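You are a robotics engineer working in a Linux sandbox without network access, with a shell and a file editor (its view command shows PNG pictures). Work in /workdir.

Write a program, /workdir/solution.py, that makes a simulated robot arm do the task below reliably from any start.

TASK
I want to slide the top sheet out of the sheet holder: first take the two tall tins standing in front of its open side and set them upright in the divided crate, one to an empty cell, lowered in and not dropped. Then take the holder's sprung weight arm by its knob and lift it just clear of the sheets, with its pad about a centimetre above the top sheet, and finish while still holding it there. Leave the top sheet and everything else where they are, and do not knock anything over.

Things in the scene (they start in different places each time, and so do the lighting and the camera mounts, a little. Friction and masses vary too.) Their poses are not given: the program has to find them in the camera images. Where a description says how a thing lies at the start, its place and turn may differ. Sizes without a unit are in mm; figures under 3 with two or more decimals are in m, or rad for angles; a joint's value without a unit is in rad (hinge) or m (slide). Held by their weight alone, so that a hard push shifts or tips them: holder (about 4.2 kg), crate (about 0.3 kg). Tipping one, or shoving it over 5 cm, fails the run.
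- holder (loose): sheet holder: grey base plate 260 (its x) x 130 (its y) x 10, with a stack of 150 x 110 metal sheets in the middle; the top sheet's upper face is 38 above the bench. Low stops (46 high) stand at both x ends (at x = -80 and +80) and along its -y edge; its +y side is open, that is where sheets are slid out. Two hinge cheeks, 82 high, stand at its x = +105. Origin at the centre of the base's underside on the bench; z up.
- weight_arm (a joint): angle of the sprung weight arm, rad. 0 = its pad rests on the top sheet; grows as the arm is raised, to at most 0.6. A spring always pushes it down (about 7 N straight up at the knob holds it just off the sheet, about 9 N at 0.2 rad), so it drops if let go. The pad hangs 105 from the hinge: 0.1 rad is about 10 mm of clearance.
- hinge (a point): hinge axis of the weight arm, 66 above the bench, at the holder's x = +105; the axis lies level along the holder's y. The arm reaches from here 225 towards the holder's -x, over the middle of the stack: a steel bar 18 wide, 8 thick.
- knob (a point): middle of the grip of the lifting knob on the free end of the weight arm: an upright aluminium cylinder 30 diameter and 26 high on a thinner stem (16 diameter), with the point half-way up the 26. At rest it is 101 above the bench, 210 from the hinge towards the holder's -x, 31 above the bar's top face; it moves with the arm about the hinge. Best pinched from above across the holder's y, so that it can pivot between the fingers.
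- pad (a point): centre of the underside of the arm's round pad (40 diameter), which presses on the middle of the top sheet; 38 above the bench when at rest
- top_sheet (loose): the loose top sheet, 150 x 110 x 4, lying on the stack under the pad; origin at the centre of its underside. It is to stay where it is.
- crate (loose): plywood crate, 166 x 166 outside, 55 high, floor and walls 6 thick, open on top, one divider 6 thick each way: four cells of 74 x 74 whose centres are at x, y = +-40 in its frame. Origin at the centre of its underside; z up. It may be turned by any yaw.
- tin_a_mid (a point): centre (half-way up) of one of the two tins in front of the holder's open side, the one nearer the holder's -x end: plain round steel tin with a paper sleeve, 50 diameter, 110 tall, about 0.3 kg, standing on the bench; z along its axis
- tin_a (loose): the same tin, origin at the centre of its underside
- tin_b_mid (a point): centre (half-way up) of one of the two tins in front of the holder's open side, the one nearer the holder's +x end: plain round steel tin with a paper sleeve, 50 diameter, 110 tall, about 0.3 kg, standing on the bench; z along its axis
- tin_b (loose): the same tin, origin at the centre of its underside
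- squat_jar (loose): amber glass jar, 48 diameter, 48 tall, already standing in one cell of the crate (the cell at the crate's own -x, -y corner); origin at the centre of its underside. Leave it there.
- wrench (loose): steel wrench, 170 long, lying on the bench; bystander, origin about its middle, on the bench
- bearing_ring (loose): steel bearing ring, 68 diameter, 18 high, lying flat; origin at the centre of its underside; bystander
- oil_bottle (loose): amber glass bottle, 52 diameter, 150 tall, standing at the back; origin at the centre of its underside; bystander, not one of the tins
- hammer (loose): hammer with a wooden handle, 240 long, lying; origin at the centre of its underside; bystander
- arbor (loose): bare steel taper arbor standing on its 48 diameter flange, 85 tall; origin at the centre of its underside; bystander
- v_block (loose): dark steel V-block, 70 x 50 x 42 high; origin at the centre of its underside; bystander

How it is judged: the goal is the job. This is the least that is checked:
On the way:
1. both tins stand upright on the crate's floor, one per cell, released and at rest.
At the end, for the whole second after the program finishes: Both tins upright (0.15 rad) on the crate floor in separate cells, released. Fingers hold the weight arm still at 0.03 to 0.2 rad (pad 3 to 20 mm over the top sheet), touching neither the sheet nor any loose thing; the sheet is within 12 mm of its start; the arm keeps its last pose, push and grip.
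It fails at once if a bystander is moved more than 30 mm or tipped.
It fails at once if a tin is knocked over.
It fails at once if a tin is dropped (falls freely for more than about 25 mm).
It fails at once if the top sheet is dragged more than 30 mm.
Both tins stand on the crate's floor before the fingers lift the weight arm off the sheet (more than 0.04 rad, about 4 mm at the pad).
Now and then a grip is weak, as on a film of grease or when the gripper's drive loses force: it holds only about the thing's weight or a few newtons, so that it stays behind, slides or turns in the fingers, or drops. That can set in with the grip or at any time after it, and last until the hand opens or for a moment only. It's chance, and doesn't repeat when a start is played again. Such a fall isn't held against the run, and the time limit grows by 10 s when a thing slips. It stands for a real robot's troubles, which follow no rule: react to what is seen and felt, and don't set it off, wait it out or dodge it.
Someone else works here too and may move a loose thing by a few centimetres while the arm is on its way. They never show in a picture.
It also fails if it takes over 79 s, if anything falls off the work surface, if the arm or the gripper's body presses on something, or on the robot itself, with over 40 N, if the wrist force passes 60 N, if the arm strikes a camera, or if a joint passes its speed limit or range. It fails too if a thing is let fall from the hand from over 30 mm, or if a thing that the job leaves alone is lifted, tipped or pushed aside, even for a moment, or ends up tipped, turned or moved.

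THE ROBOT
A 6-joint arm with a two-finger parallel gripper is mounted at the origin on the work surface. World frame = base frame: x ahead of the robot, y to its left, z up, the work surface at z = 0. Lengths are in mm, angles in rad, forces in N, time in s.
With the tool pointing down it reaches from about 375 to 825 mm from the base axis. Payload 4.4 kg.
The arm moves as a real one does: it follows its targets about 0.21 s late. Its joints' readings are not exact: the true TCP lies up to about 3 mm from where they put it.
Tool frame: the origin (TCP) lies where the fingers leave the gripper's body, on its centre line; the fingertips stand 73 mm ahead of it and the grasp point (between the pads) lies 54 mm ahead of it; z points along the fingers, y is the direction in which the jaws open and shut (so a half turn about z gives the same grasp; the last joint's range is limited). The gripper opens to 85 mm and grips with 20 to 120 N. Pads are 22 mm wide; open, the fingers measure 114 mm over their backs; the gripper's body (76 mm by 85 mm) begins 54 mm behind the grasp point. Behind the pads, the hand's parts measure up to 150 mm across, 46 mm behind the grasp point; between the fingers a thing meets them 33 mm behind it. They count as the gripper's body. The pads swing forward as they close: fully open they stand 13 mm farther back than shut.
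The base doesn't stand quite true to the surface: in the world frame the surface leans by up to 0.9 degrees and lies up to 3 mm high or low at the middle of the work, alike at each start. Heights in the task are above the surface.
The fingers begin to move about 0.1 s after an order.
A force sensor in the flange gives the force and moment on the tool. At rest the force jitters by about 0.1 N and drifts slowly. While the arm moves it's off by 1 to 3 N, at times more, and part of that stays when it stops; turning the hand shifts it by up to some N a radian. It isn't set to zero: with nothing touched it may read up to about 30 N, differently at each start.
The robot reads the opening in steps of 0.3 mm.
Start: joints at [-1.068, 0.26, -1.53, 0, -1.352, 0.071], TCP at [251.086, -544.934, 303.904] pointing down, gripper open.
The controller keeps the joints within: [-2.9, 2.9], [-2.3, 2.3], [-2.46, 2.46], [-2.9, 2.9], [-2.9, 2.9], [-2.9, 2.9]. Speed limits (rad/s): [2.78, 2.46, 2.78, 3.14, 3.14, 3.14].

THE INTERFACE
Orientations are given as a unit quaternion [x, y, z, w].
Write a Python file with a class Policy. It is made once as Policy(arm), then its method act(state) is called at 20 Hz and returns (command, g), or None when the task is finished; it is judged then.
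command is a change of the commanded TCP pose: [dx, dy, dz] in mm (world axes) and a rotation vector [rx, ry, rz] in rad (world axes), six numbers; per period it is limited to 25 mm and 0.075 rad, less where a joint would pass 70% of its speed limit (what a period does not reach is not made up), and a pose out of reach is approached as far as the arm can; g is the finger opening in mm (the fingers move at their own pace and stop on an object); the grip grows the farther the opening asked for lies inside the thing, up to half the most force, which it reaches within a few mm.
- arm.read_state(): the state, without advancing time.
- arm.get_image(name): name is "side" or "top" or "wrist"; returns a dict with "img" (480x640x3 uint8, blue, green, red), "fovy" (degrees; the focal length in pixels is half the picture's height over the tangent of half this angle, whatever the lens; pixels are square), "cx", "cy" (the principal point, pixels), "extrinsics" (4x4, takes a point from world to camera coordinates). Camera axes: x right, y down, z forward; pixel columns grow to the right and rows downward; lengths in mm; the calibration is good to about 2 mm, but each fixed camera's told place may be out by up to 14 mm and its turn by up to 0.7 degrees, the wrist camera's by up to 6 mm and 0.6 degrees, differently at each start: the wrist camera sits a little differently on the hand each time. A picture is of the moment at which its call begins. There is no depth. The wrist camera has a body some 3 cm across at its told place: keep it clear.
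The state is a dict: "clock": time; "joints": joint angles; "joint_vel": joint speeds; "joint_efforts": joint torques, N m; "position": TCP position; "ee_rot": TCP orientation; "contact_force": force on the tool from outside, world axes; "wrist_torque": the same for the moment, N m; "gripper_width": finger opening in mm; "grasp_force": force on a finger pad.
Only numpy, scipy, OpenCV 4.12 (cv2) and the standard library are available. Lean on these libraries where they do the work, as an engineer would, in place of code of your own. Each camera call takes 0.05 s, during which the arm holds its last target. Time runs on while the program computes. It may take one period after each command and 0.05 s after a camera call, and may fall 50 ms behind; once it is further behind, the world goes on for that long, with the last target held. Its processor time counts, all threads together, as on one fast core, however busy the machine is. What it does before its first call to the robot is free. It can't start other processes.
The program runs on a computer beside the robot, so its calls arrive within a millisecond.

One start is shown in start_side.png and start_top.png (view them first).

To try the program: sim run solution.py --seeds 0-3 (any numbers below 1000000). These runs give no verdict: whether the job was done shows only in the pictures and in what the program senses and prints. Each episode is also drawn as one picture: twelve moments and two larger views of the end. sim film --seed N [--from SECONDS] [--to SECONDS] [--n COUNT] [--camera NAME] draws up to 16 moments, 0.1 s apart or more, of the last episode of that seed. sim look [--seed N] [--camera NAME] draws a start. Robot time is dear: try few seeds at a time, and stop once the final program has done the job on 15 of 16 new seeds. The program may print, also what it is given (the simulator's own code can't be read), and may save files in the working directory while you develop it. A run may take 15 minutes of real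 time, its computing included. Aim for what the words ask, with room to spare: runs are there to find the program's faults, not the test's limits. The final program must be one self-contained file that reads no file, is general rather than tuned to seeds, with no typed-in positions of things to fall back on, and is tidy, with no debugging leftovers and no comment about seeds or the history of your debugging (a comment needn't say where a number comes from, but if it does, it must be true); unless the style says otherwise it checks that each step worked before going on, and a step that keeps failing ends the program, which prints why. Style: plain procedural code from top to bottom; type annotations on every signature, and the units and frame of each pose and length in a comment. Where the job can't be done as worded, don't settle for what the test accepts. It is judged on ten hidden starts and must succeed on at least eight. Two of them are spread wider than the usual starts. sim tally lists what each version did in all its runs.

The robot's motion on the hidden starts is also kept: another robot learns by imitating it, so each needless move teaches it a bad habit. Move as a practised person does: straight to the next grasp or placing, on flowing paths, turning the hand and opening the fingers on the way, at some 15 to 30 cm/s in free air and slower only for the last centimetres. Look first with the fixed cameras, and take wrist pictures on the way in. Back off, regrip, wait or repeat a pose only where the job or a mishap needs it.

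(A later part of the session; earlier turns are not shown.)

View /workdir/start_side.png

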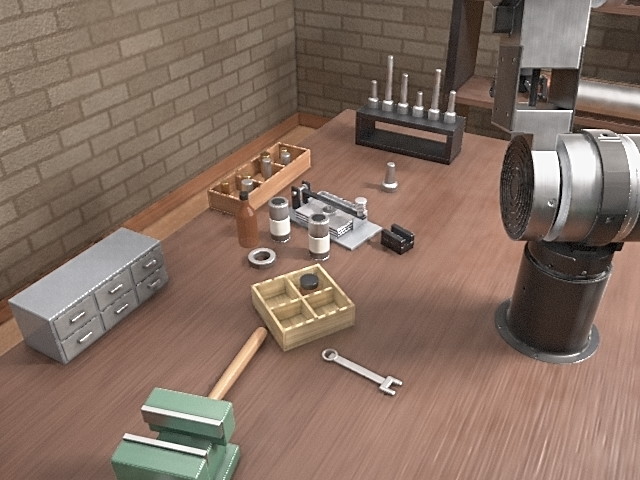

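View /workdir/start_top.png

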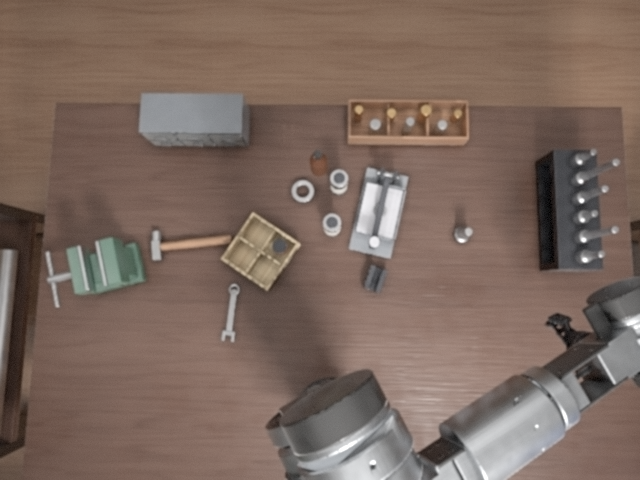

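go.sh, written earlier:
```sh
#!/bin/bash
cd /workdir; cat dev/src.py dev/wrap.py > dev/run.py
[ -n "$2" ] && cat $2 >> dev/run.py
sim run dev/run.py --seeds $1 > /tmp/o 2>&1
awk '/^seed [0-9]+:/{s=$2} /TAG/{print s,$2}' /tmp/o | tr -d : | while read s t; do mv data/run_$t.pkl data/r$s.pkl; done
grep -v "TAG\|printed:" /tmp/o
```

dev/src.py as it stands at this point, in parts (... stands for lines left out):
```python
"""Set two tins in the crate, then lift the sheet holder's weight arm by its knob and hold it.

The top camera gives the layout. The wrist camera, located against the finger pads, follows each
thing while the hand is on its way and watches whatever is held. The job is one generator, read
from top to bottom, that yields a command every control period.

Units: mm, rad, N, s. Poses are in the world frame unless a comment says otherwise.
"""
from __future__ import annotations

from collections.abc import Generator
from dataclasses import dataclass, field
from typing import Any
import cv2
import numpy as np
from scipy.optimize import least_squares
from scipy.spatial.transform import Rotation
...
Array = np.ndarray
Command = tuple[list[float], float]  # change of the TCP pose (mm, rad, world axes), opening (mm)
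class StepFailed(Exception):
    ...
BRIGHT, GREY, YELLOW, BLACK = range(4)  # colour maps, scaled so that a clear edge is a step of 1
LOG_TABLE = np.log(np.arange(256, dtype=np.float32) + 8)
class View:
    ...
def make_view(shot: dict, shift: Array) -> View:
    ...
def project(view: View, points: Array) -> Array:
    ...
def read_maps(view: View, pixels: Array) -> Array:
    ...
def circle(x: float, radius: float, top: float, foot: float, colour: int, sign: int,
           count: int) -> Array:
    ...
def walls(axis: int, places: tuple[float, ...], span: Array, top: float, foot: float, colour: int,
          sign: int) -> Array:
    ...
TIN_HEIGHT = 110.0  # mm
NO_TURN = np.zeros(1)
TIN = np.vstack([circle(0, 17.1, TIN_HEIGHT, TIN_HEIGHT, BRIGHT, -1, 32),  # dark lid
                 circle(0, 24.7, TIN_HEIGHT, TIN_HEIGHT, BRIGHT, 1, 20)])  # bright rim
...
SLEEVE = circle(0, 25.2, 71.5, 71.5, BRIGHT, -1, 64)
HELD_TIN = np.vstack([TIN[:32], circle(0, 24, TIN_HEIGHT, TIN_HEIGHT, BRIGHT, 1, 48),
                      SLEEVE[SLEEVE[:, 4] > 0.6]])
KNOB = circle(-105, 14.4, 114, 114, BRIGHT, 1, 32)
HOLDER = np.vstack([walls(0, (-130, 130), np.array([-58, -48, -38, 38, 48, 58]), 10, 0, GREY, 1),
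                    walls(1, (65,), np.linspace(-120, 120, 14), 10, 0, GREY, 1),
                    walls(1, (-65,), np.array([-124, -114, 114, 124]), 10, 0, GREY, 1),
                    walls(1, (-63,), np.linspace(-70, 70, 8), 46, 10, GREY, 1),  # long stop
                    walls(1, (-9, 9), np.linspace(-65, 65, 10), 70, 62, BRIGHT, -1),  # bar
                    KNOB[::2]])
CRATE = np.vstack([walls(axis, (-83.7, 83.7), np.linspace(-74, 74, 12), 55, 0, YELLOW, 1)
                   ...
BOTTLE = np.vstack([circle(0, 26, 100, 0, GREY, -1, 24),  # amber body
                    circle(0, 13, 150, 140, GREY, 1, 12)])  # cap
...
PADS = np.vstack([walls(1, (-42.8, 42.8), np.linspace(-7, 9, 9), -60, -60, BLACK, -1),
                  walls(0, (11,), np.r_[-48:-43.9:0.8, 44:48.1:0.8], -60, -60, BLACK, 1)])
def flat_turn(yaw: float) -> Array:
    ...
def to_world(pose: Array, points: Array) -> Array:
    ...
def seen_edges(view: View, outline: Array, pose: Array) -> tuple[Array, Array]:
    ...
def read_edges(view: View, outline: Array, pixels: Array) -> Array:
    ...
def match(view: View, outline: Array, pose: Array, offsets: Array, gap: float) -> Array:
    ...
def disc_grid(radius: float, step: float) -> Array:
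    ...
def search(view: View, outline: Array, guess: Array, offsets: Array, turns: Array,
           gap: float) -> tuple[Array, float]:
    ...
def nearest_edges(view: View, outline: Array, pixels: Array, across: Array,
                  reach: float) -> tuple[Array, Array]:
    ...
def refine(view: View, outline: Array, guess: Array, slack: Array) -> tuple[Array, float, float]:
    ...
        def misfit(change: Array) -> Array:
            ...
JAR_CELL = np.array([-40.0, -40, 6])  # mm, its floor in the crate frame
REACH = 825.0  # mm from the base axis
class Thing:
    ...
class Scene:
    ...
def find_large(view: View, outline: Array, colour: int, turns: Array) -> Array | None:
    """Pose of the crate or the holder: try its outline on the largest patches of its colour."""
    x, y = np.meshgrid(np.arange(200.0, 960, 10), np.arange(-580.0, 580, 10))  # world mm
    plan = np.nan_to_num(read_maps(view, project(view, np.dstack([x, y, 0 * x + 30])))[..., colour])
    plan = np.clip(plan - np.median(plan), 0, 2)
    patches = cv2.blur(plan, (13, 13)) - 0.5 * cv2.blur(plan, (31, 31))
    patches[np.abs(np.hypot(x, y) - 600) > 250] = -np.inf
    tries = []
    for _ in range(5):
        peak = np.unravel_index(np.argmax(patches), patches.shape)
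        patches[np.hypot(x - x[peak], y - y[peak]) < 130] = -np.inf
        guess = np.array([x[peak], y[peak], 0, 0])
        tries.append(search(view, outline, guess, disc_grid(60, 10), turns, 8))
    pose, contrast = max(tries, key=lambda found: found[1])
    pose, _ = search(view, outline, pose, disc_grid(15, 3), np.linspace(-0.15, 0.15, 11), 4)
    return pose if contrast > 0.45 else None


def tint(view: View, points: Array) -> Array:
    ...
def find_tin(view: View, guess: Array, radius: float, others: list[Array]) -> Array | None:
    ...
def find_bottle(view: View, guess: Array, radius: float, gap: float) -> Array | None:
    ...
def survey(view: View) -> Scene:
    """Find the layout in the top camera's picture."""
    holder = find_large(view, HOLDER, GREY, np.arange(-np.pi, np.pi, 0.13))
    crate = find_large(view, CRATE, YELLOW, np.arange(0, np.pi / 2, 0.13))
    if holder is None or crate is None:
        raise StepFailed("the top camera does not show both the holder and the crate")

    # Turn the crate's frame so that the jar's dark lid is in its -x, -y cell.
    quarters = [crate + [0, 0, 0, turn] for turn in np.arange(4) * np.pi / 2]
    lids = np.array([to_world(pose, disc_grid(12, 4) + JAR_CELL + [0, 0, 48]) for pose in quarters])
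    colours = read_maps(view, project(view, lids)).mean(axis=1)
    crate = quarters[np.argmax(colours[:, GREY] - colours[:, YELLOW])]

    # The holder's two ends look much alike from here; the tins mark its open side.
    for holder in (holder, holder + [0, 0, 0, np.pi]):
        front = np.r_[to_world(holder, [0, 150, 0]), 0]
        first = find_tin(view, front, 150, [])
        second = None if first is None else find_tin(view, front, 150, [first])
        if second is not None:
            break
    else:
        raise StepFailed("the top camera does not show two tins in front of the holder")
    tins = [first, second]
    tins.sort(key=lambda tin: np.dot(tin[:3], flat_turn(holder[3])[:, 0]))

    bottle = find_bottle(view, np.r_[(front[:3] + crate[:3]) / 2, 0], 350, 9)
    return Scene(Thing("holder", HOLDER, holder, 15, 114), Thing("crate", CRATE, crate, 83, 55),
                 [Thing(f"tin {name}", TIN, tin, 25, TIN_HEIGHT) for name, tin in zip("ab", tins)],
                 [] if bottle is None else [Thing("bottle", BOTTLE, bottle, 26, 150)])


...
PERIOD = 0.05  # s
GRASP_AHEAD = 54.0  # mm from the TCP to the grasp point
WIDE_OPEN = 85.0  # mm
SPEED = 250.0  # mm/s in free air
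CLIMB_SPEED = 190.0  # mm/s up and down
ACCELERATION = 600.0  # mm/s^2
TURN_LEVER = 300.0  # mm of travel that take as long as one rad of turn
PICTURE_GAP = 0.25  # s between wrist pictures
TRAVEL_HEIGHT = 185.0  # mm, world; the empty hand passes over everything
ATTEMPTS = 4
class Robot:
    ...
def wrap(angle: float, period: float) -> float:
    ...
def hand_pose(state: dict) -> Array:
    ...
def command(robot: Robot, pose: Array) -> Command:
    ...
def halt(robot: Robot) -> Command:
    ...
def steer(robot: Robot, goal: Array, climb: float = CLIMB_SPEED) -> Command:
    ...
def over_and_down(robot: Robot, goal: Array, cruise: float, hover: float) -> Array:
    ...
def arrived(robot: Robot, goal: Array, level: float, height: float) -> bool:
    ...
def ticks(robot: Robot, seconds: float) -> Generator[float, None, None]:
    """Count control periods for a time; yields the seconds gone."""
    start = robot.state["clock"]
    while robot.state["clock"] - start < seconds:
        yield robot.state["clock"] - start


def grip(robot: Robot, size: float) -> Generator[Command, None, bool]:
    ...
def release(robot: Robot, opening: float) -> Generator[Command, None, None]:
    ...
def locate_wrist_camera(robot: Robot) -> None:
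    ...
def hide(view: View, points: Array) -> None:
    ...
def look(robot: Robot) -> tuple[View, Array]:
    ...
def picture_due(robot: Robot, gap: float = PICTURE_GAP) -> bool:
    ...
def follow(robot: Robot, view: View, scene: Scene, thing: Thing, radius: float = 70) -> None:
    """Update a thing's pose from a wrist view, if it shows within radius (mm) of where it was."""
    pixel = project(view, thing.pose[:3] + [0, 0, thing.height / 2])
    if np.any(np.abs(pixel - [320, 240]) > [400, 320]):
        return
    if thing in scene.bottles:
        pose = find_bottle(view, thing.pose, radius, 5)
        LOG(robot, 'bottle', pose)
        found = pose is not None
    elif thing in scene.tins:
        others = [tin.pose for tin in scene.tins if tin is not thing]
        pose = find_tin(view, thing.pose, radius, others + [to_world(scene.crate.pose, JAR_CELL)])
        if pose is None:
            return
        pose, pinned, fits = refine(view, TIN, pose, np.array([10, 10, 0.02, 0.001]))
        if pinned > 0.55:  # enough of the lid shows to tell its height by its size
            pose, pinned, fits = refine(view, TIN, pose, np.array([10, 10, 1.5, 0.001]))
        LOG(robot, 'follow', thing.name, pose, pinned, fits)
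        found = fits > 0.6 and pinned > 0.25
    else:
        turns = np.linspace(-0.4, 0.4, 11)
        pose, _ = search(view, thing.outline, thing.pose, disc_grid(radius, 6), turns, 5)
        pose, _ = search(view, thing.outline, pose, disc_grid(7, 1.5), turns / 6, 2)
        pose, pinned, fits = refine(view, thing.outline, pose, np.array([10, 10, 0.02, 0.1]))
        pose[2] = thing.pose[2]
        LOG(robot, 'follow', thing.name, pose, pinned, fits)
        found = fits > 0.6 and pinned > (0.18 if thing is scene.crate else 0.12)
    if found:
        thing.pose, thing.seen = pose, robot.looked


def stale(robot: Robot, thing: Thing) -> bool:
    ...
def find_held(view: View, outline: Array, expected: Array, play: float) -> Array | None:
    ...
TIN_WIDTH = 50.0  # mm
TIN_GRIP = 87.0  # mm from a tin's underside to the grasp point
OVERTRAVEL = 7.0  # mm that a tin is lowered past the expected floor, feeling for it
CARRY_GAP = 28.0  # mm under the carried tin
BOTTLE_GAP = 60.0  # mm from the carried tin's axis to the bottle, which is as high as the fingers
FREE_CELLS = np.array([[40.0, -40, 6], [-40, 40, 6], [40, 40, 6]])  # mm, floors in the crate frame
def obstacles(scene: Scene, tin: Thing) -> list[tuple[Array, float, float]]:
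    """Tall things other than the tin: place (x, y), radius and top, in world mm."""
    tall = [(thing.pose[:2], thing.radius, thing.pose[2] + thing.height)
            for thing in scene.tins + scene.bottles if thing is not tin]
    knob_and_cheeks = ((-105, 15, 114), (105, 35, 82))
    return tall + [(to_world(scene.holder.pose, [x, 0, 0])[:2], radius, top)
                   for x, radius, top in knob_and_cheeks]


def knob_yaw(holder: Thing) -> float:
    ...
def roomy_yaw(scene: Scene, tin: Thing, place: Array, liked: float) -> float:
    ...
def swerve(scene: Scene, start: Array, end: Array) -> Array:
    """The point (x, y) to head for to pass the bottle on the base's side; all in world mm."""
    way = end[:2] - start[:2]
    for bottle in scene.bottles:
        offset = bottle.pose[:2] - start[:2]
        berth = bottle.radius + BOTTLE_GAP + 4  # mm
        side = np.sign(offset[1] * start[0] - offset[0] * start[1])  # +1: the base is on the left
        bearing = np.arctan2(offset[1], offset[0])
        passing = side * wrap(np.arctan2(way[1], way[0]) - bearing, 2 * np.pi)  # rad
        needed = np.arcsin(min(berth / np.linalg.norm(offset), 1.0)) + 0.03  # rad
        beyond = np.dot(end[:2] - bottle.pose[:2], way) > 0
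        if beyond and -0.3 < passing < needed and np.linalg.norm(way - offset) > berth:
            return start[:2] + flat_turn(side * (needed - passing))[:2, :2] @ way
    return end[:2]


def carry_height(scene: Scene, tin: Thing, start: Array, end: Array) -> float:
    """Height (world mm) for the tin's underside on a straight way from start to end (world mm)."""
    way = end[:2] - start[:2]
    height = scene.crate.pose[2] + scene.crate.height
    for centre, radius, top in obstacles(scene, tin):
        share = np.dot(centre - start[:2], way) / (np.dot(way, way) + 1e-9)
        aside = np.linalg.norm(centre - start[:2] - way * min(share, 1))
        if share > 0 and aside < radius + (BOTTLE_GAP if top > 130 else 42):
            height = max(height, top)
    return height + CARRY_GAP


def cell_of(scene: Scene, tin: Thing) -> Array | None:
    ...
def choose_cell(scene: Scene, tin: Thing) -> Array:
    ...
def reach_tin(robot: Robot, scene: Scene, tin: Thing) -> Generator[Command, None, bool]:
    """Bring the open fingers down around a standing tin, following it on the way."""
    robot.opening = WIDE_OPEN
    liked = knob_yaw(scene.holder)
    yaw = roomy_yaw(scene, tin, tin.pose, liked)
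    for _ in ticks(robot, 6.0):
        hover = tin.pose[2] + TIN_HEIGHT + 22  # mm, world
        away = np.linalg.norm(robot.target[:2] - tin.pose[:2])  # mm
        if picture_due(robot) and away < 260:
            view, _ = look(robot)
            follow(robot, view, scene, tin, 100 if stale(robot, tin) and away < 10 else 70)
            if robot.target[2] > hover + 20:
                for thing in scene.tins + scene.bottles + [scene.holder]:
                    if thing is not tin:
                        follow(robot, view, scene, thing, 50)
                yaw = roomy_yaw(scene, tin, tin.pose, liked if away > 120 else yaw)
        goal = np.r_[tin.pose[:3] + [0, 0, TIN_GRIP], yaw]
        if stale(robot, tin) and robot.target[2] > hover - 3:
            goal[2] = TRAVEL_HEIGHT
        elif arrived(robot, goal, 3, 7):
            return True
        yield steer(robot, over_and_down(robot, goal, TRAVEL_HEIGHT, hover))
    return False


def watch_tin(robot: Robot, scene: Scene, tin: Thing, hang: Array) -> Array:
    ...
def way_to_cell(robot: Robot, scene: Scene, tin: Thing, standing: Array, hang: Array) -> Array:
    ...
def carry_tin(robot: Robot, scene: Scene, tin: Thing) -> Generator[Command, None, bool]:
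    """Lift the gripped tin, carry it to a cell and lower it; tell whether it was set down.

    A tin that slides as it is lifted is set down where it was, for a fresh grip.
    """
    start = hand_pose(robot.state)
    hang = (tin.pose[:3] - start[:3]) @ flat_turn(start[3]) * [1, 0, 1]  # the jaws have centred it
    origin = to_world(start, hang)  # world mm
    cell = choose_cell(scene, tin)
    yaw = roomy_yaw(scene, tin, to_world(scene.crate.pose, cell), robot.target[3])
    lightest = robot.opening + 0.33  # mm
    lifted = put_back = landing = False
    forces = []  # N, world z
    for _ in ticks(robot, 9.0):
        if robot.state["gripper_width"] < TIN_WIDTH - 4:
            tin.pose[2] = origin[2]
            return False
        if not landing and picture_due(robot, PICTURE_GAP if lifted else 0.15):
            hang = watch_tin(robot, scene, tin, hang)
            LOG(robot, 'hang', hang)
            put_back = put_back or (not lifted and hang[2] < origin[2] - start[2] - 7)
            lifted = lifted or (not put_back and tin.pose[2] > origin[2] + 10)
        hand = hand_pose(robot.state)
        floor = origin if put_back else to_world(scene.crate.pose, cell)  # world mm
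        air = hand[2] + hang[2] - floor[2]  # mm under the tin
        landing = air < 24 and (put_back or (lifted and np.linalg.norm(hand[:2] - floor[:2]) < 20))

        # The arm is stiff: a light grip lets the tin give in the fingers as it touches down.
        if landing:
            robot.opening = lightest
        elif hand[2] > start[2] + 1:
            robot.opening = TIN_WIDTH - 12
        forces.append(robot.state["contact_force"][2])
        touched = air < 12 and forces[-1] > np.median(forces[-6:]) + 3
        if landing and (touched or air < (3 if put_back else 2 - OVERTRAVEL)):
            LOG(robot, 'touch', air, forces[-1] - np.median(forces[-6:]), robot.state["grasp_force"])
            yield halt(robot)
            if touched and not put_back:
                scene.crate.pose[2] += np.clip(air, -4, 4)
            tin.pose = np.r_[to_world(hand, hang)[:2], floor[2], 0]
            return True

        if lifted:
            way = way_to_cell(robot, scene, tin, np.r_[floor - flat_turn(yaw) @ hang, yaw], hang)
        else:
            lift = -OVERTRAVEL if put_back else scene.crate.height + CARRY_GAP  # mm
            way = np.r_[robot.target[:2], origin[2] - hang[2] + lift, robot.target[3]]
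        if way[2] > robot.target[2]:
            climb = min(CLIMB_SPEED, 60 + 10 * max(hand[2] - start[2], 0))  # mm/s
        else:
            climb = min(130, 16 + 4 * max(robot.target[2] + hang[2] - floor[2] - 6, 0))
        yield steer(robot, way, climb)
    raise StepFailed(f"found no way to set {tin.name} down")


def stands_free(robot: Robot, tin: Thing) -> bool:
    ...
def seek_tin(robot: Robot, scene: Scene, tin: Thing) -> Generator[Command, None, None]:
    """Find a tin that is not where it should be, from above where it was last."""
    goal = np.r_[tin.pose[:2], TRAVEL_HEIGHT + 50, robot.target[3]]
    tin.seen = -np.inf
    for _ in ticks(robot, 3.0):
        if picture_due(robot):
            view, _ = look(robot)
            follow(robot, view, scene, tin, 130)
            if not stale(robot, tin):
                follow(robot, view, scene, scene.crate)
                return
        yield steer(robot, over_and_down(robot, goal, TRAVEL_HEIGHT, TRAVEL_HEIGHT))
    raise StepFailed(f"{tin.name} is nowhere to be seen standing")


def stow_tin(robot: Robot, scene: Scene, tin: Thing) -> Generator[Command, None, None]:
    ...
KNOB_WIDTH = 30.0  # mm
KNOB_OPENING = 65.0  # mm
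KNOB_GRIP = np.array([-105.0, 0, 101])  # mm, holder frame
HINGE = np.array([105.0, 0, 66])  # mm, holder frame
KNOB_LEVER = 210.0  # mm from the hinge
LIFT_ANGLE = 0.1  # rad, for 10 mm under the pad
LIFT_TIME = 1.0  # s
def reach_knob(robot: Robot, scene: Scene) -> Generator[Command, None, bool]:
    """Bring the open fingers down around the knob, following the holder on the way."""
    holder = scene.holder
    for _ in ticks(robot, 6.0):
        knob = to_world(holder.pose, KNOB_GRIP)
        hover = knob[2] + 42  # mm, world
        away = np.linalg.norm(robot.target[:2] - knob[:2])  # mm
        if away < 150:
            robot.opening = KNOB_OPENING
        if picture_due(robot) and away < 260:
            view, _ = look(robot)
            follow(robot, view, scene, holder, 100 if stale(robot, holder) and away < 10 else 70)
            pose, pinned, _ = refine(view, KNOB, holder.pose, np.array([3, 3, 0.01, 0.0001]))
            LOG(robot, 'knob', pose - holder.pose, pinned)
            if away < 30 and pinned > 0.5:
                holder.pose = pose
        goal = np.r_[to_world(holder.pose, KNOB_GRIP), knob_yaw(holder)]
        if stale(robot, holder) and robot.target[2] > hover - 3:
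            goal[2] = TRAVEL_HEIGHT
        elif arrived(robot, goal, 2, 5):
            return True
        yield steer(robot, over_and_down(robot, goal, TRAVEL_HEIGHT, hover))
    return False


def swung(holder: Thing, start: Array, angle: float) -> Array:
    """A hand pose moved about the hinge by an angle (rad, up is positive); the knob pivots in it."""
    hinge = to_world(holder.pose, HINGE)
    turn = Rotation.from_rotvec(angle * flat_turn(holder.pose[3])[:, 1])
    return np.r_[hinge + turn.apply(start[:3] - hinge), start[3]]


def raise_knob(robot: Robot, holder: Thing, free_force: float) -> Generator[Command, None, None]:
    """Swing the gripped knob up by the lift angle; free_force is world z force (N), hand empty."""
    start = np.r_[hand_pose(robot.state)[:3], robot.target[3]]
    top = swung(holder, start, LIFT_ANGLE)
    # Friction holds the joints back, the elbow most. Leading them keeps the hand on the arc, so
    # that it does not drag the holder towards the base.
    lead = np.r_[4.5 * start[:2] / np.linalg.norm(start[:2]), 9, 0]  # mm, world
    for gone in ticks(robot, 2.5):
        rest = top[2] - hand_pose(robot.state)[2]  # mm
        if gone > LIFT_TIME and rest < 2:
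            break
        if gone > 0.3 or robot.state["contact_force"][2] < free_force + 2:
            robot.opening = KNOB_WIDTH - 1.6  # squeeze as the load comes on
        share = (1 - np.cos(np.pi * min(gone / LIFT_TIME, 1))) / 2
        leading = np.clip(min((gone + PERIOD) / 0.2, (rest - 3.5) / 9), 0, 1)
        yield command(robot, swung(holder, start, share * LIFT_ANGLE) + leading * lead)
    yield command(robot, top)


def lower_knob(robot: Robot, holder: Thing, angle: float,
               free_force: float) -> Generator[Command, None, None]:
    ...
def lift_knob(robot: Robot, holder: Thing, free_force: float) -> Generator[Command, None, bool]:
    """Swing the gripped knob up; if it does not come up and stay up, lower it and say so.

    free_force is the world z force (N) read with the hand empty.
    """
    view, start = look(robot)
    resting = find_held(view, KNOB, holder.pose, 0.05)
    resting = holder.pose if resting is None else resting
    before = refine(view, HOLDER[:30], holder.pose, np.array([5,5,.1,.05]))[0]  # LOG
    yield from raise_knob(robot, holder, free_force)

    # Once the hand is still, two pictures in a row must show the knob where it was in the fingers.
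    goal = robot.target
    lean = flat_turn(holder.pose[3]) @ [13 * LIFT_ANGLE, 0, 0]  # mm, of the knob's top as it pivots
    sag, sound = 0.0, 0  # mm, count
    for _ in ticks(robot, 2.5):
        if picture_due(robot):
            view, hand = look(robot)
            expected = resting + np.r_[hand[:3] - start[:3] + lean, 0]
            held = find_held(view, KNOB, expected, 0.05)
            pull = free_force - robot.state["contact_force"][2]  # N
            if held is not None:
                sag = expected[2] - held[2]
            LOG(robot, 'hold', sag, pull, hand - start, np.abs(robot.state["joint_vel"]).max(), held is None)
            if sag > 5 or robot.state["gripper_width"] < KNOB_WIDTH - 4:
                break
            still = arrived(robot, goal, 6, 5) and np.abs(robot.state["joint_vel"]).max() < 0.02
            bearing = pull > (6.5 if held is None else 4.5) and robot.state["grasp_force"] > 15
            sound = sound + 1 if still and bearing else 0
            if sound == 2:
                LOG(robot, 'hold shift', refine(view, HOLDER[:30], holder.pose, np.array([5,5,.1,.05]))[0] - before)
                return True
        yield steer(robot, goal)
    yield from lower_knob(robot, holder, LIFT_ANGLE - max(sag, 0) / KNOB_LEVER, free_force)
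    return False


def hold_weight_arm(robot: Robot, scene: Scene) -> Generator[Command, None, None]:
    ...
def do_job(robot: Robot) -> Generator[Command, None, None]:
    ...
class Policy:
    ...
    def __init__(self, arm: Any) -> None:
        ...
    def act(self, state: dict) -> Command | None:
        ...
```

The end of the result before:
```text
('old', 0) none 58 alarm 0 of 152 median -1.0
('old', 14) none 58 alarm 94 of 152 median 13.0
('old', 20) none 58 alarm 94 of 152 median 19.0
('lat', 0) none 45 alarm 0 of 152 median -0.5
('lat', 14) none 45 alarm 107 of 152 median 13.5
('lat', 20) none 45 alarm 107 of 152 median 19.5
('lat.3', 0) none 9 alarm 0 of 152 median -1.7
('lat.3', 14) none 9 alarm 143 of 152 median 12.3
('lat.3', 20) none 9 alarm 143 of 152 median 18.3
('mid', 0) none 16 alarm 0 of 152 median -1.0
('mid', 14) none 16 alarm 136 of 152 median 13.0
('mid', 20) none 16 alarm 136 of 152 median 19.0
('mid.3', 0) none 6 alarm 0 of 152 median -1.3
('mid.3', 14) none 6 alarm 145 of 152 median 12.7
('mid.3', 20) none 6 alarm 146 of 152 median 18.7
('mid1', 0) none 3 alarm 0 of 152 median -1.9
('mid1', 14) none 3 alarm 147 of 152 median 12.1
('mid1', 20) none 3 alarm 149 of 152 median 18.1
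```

```bash
cd /workdir && python3 - <<'E'
s=open('dev/src.py').read()
def R(a,b,n=1):
    global s
    assert s.count(a)==n,(a,s.count(a))
    s=s.replace(a,b)
R('''    resting = find_held(view, KNOB, holder.pose, 0.05)
    resting = holder.pose if resting is None else resting
''','''    resting, _ = search(view, KNOB, holder.pose, disc_grid(4, 0.5), NO_TURN, 1)
''')
R("find_held(view, KNOB, expected, 0.05)","find_held(view, KNOB, expected, 0.3)")
R("gone > LIFT_TIME and rest < 2:","gone > LIFT_TIME and rest < 4:")
open('dev/src.py','w').write(s)
E
(echo "MODE='stay knob';KT=0;DD=0"; cat dev/x2.py) > dev/x3.py; dev/go.sh 153 dev/x3.py; python3 dev/sum.py 153
(echo "MODE='move knob';KT=0.9;DD=0"; cat dev/x2.py) > dev/x3.py; dev/go.sh 256 dev/x3.py; python3 dev/sum.py 256; sim tally | tail -3
```

```text
seed 153: ran (24.57 s, 0.12 s of it while the program computed)
  peaks (forces smoothed over 0.04 s; joint_speed as a share of its limit): {'wrist_N': 15.74, 'joint_speed': 0.25}
    Done: both tins stand in the crate and the weight arm is held clear of the sheets.
seed 153 drawn, picture: /workdir/pics/film_88_153.png
1 run
== seed 153 maxcpu 54
  4.62 touch -2.71 0.06 0.01
  4.92 RETRY
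  9.32 touch 0.55 20.48 8.91
  16.07 touch -0.41 17.06 7.92
  20.47 hold 13.28 1.06 [ 6.14 -1.92 21.61 -0.  ] 0.02 False
  20.87 RETRY knob
  23.22 hold shift [ 0.74 -0.31  0.    0.01]
  wrist-top {'holder': [-4.0, -12.0], 'tin a': [-4.0, -13.0], 'crate': [-3.0, -14.0], 'tin b': [-4.0, -11.0]}
  knob: max lateral 8.3 down 7.0 end [ -2.3   1.7 -11.3] gf 33
  hang range ['-114.7', '-86.1'] held misses 1
  dips []
seed 256: ran (23.02 s, 0.12 s of it while the program computed)
  peaks (forces smoothed over 0.04 s; joint_speed as a share of its limit): {'wrist_N': 15.56, 'joint_speed': 0.23}
    Done: both tins stand in the crate and the weight arm is held clear of the sheets.
seed 256 drawn, picture: /workdir/pics/film_89_256.png
1 run
== seed 256 maxcpu 51
  3.02 RETRY (belief moved) tin a
  5.77 RETRY (belief moved) crate
  7.72 touch -0.47 18.66 8.35
  13.92 touch 0.05 19.84 8.29
  15.77 RETRY (belief moved) holder
  18.72 hold 0.00 -0.20 [ 4.28 -0.47 19.7  -0.  ] 0.05 True
  18.97 hold 13.89 -0.78 [ 4.4  -0.48 21.28 -0.  ] 0.01 False
  19.32 RETRY knob
  21.67 hold shift [ 0.53 -0.01  0.    0.01]
  wrist-top {'holder': [-2.0, 2.0], 'tin a': [-2.0, -4.0], 'crate': [-2.0, 2.0], 'tin b': [-5.0, 0.0]}
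  knob: max lateral 9.4 down 6.8 end [  3.9   1.1 -12.3] gf 32
  hang range ['-89.5', '-86.6'] held misses 1
  dips [(18.72, 1)]
version 15, dev/run.py: 1 runs, on seeds 153; peak wrist force 16 N, highest fall 0 mm, largest shift of a thing to be left alone 1 mm
version 16, dev/run.py: 1 runs, on seeds 256; peak wrist force 16 N, highest fall 0 mm, largest shift of a thing to be left alone 0 mm
The program as it stands hasn't run.
```

```bash
cd /workdir && python3 - <<'E'
s=open('dev/src.py').read()
def R(a,b,n=1):
    global s
    assert s.count(a)==n,(a,s.count(a))
    s=s.replace(a,b)
R("    patches[np.abs(np.hypot(x, y) - 600) > 250] = -np.inf\n","    patches[np.abs(np.hypot(x, y) - 600) > 250] = -np.inf  # out of reach\n")
R('''    """Pose of the crate or the holder: try its outline on the largest patches of its colour."""''','''    """Pose of the crate or the holder: try its outline at turns (rad) on patches of its colour."""''')
R('''    knob_and_cheeks = ((-105, 15, 114), (105, 35, 82))
''','''    knob_and_cheeks = ((-105, 15, 114), (105, 35, 82))  # x, radius, top; mm, holder frame
''')
R('''        if thing in scene.bottles''','',0)
R('''    origin = to_world(start, hang)  # world mm
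''','''    origin = to_world(start, hang)  # world mm, where the tin stands now
''')
R('''    lightest = robot.opening + 0.33  # mm
''','''    lightest = robot.opening + 0.33  # mm, the opening that only just holds the tin
''')
R('''            climb = min(130, 16 + 4 * max(robot.target[2] + hang[2] - floor[2] - 6, 0))
''','''            climb = min(130, 16 + 4 * max(robot.target[2] + hang[2] - floor[2] - 6, 0))  # mm/s
''')
R('''            berth''','',0)
R('''    way = end[:2] - start[:2]
    height =''','''    way = end[:2] - start[:2]
    height =''')
R('''    """Count control periods for a time; yields the seconds gone."""''','''    """Count control periods for some seconds; yields the seconds gone."""''')
R('''        goal = np.r_[tin.pose[:3] + [0, 0, TIN_GRIP], yaw]
''','''        goal = np.r_[tin.pose[:3] + [0, 0, TIN_GRIP], yaw]  # hand pose
''')
R('''        knob = to_world(holder.pose, KNOB_GRIP)
''','''        knob = to_world(holder.pose, KNOB_GRIP)  # world mm
''')
R('''        goal = np.r_[to_world(holder.pose, KNOB_GRIP), knob_yaw(holder)]
''','''        goal = np.r_[to_world(holder.pose, KNOB_GRIP), knob_yaw(holder)]  # hand pose
''')
R('''    goal = np.r_[tin.pose[:2], TRAVEL_HEIGHT + 50, robot.target[3]]
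''','''    goal = np.r_[tin.pose[:2], TRAVEL_HEIGHT + 50, robot.target[3]]  # hand pose
''')
R('''    hinge = to_world(holder.pose, HINGE)
''','''    hinge = to_world(holder.pose, HINGE)  # world mm
''')
R('''    top = swung(holder, start, LIFT_ANGLE)
''','''    top = swung(holder, start, LIFT_ANGLE)  # hand pose
''')
R('''        front = np.r_[to_world(holder, [0, 150, 0]), 0]
''','''        front = np.r_[to_world(holder, [0, 150, 0]), 0]  # pose, before the open side
''')
R('''    # Once the hand is still, two pictures in a row must show the knob where it was in the fingers.
''','''    # Two checks in a row must find the hand still, the spring pulling, and no slip in the picture.
''')
R('''        if robot.state["gripper_width"] < TIN_WIDTH - 4:
''','''        if robot.state["gripper_width"] < TIN_WIDTH - 4:  # the fingers are empty
''')
R('''            if touched and not put_back:
''','''            if touched and not put_back:  # the touch tells how high the floor lies
''')
R('''Units: mm, rad, N, s. Poses are in the world frame unless a comment says otherwise.''','''Units: mm, rad, N, s. Poses and places are in the world frame unless a comment says otherwise.''')
open('dev/src.py','w').write(s)
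E
cat > dev/build.sh <<'E'
grep -v "LOG(\|# LOG$" /workdir/dev/src.py > /workdir/solution.py
E
sh dev/build.sh; python3 - <<'E'
import ast
src=open('/workdir/solution.py').read();t=ast.parse(src)
for i,l in enumerate(src.splitlines(),1):
    if len(l)>100:print('long',i,len(l))
names={n.id for n in ast.walk(t) if isinstance(n,ast.Name) and isinstance(n.ctx,ast.Load)}
for n in ast.walk(t):
    if isinstance(n,ast.FunctionDef):
        if n.returns is None or any(a.annotation is None and a.arg!='self' for a in n.args.args):print('annot',n.name)
        used={x.id for x in ast.walk(n) if isinstance(x,ast.Name) and isinstance(x.ctx,ast.Load)}
        for x in [a.arg for a in n.args.args]+[x.id for x in ast.walk(n) if isinstance(x,ast.Name) and isinstance(x.ctx,ast.Store)]:
            if x not in used and x!='_':print('unused',n.name,x)
        if n.name not in names:print('uncalled',n.name)
for n in t.body:
    if isinstance(n,ast.Assign):
        for x in ast.walk(n.targets[0]):
            if isinstance(x,ast.Name) and x.id not in names:print('unused const',x.id)
print(len(src.splitlines()))
E
grep -n -i "seed\|LOG\b\|debug" solution.py; diff dev/src.py solution.py | grep -c '^<'
```

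```text
long 811 101
uncalled __init__
uncalled act
920
33:LOG_TABLE = np.log(np.arange(256, dtype=np.float32) + 8)
15
```

```bash
cd /workdir && sed -n 811p solution.py; sed -i 's/"""A hand pose moved about the hinge by an angle (rad, up is positive); the knob pivots in it."""/"""A hand pose moved up about the hinge by an angle (rad); the knob pivots in the fingers."""/' dev/src.py && sh dev/build.sh && awk 'length>100' solution.py; sim run solution.py --seeds 300-307
```

```text
    """A hand pose moved about the hinge by an angle (rad, up is positive); the knob pivots in it."""
seed 300: ran (20.33 s, 0.13 s of it while the program computed)
  peaks (forces smoothed over 0.04 s; joint_speed as a share of its limit): {'wrist_N': 17.57, 'joint_speed': 0.21}
  printed:
    Done: both tins stand in the crate and the weight arm is held clear of the sheets.
seed 301: ran (21.22 s, 0.17 s of it while the program computed)
  peaks (forces smoothed over 0.04 s; joint_speed as a share of its limit): {'wrist_N': 16.19, 'joint_speed': 0.2}
  printed:
    Done: both tins stand in the crate and the weight arm is held clear of the sheets.
seed 302: ran (21.0 s, 0.15 s of it while the program computed)
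  peaks (forces smoothed over 0.04 s; joint_speed as a share of its limit): {'wrist_N': 20.38, 'joint_speed': 0.26}
  printed:
    Done: both tins stand in the crate and the weight arm is held clear of the sheets.
seed 303: ran (22.55 s, 0.15 s of it while the program computed)
  peaks (forces smoothed over 0.04 s; joint_speed as a share of its limit): {'wrist_N': 16.34, 'joint_speed': 0.24}
  printed:
    Done: both tins stand in the crate and the weight arm is held clear of the sheets.
seed 304: ran (22.51 s, 0.11 s of it while the program computed)
  peaks (forces smoothed over 0.04 s; joint_speed as a share of its limit): {'wrist_N': 15.39, 'joint_speed': 0.2}
  printed:
    Done: both tins stand in the crate and the weight arm is held clear of the sheets.
seed 305: ran (20.64 s, 0.14 s of it while the program computed)
  peaks (forces smoothed over 0.04 s; joint_speed as a share of its limit): {'wrist_N': 15.43, 'joint_speed': 0.2}
  printed:
    Done: both tins stand in the crate and the weight arm is held clear of the sheets.
seed 306: ran (21.27 s, 0.12 s of it while the program computed)
  peaks (forces smoothed over 0.04 s; joint_speed as a share of its limit): {'wrist_N': 14.48, 'joint_speed': 0.21}
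  printed:
    Done: both tins stand in the crate and the weight arm is held clear of the sheets.
seed 307: ran (21.67 s, 0.12 s of it while the program computed)
  peaks (forces smoothed over 0.04 s; joint_speed as a share of its limit): {'wrist_N': 15.3, 'joint_speed': 0.21}
  printed:
    Done: both tins stand in the crate and the weight arm is held clear of the sheets.
seed 300 drawn, picture: /workdir/pics/film_97_300.png
seed 301 drawn, picture: /workdir/pics/film_97_301.png
seed 302 drawn, picture: /workdir/pics/film_97_302.png
seed 303 drawn, picture: /workdir/pics/film_97_303.png
seed 304 drawn, picture: /workdir/pics/film_97_304.png
seed 305 drawn, picture: /workdir/pics/film_97_305.png
seed 306 drawn, picture: /workdir/pics/film_97_306.png
seed 307 drawn, picture: /workdir/pics/film_97_307.png
8 run
```

```bash
cd /workdir && sim run solution.py --seeds 308-315 | grep -v "printed\|drawn"; sim tally | tail -2
python3 - <<'E'
import cv2,glob,numpy as np
ims=[]
for s in range(300,316):
    im=cv2.imread(sorted(glob.glob(f'pics/film_*_{s}.png'))[-1])[675:]
    a=cv2.resize(im[:,150:450],(170,255),interpolation=cv2.INTER_AREA);b=im[60:315,740:1070]
    t=np.hstack([a,b]);cv2.putText(t,str(s),(4,250),0,.6,(0,255,255),2);ims.append(t)
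cv2.imwrite('pics/ends.png',np.vstack([np.hstack(ims[i:i+4]) for i in range(0,16,4)]))
E
```

View /workdir/pics/ends.png

```text
seed 308: ran (21.84 s, 0.14 s of it while the program computed)
  peaks (forces smoothed over 0.04 s; joint_speed as a share of its limit): {'wrist_N': 20.47, 'joint_speed': 0.21}
    Done: both tins stand in the crate and the weight arm is held clear of the sheets.
seed 309: ran (21.78 s, 0.13 s of it while the program computed)
  peaks (forces smoothed over 0.04 s; joint_speed as a share of its limit): {'wrist_N': 14.38, 'joint_speed': 0.2}
    Done: both tins stand in the crate and the weight arm is held clear of the sheets.
seed 310: ran (20.7 s, 0.15 s of it while the program computed)
  peaks (forces smoothed over 0.04 s; joint_speed as a share of its limit): {'wrist_N': 15.73, 'joint_speed': 0.21}
    Done: both tins stand in the crate and the weight arm is held clear of the sheets.
seed 311: ran (21.16 s, 0.16 s of it while the program computed)
  peaks (forces smoothed over 0.04 s; joint_speed as a share of its limit): {'wrist_N': 17.67, 'joint_speed': 0.2}
    Done: both tins stand in the crate and the weight arm is held clear of the sheets.
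seed 312: ran (22.17 s, 0.12 s of it while the program computed)
  peaks (forces smoothed over 0.04 s; joint_speed as a share of its limit): {'wrist_N': 18.33, 'joint_speed': 0.37}
    Done: both tins stand in the crate and the weight arm is held clear of the sheets.
seed 313: ran (21.0 s, 0.1 s of it while the program computed)
  peaks (forces smoothed over 0.04 s; joint_speed as a share of its limit): {'wrist_N': 14.91, 'joint_speed': 0.19}
    Done: both tins stand in the crate and the weight arm is held clear of the sheets.
seed 314: ran (20.78 s, 0.13 s of it while the program computed)
  peaks (forces smoothed over 0.04 s; joint_speed as a share of its limit): {'wrist_N': 15.62, 'joint_speed': 0.22}
    Done: both tins stand in the crate and the weight arm is held clear of the sheets.
seed 315: ran (21.47 s, 0.12 s of it while the program computed)
  peaks (forces smoothed over 0.04 s; joint_speed as a share of its limit): {'wrist_N': 17.11, 'joint_speed': 0.36}
    Done: both tins stand in the crate and the weight arm is held clear of the sheets.
8 run
version 16, dev/run.py: 1 runs, on seeds 256; peak wrist force 16 N, highest fall 0 mm, largest shift of a thing to be left alone 0 mm
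version 17, solution.py as it stands: 16 runs, on seeds 300-315; peak wrist force 20 N, highest fall 0 mm, largest shift of a thing to be left alone 2 mm
```

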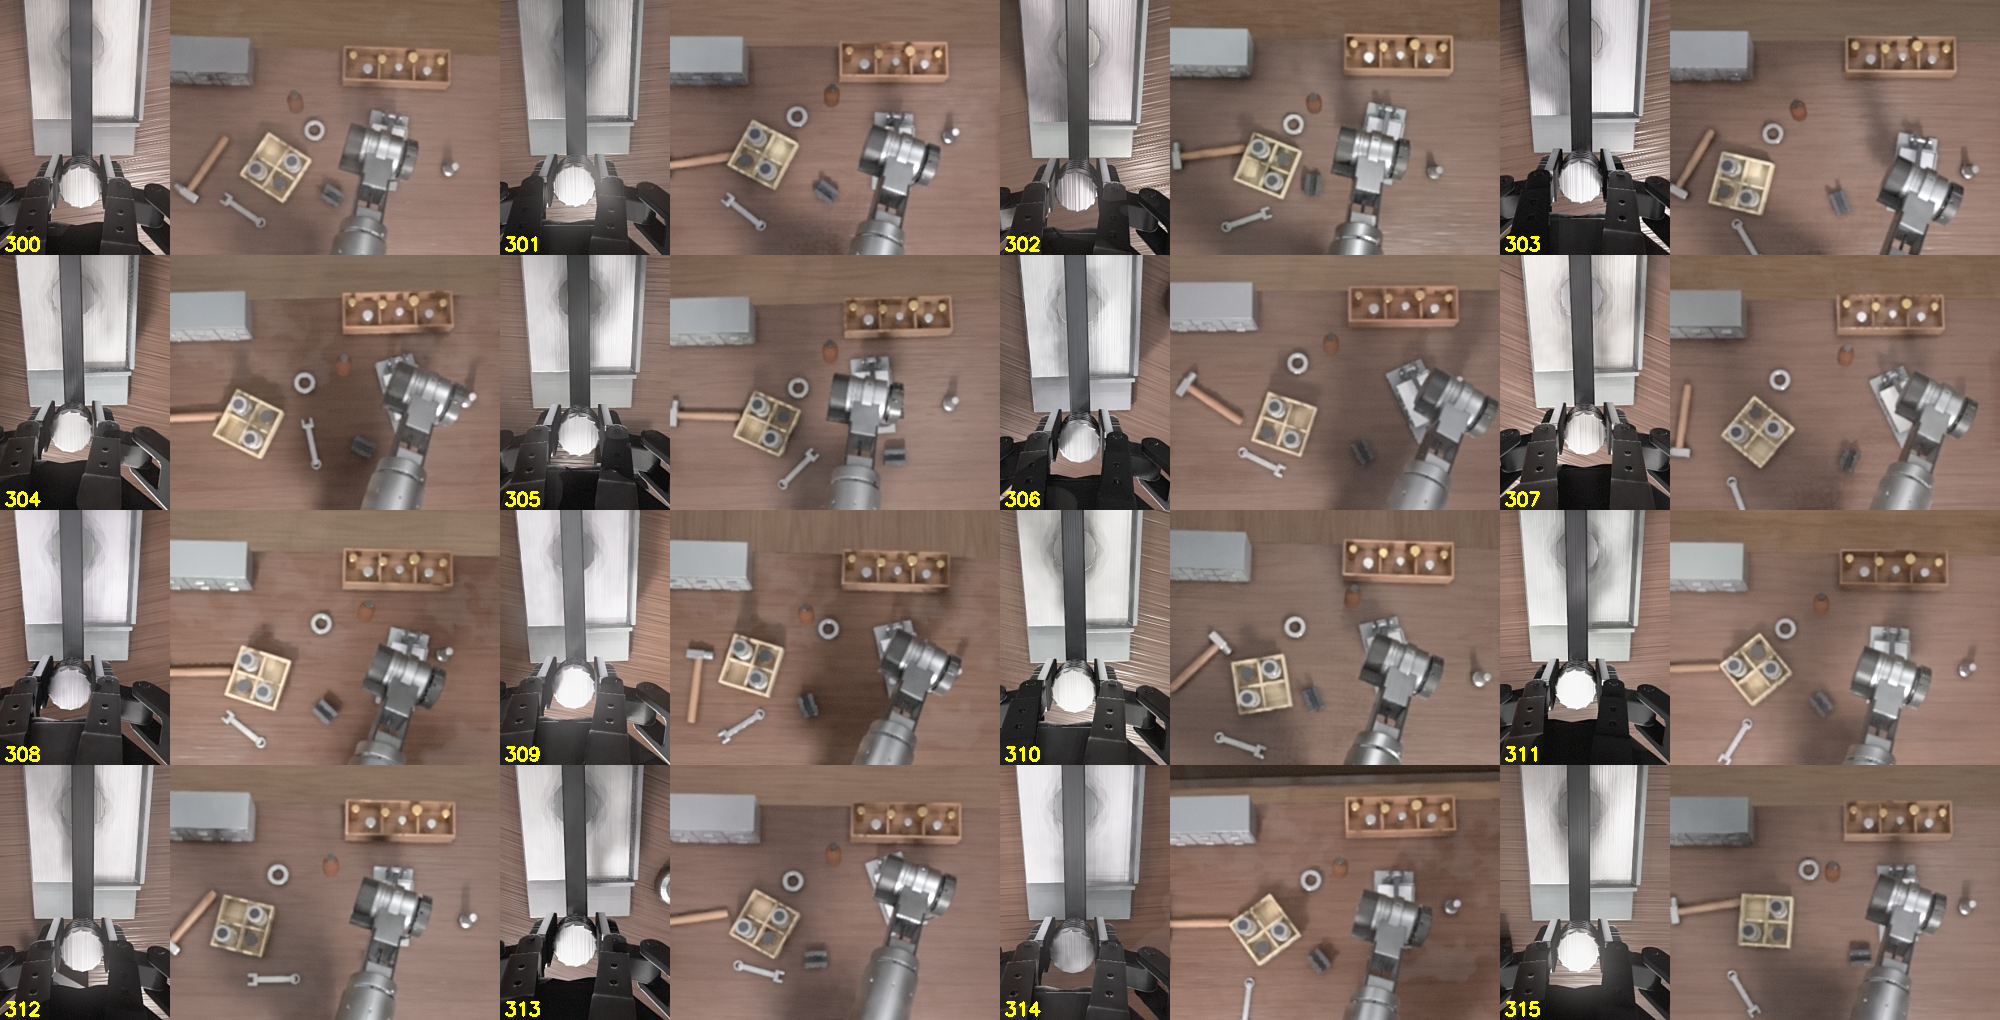

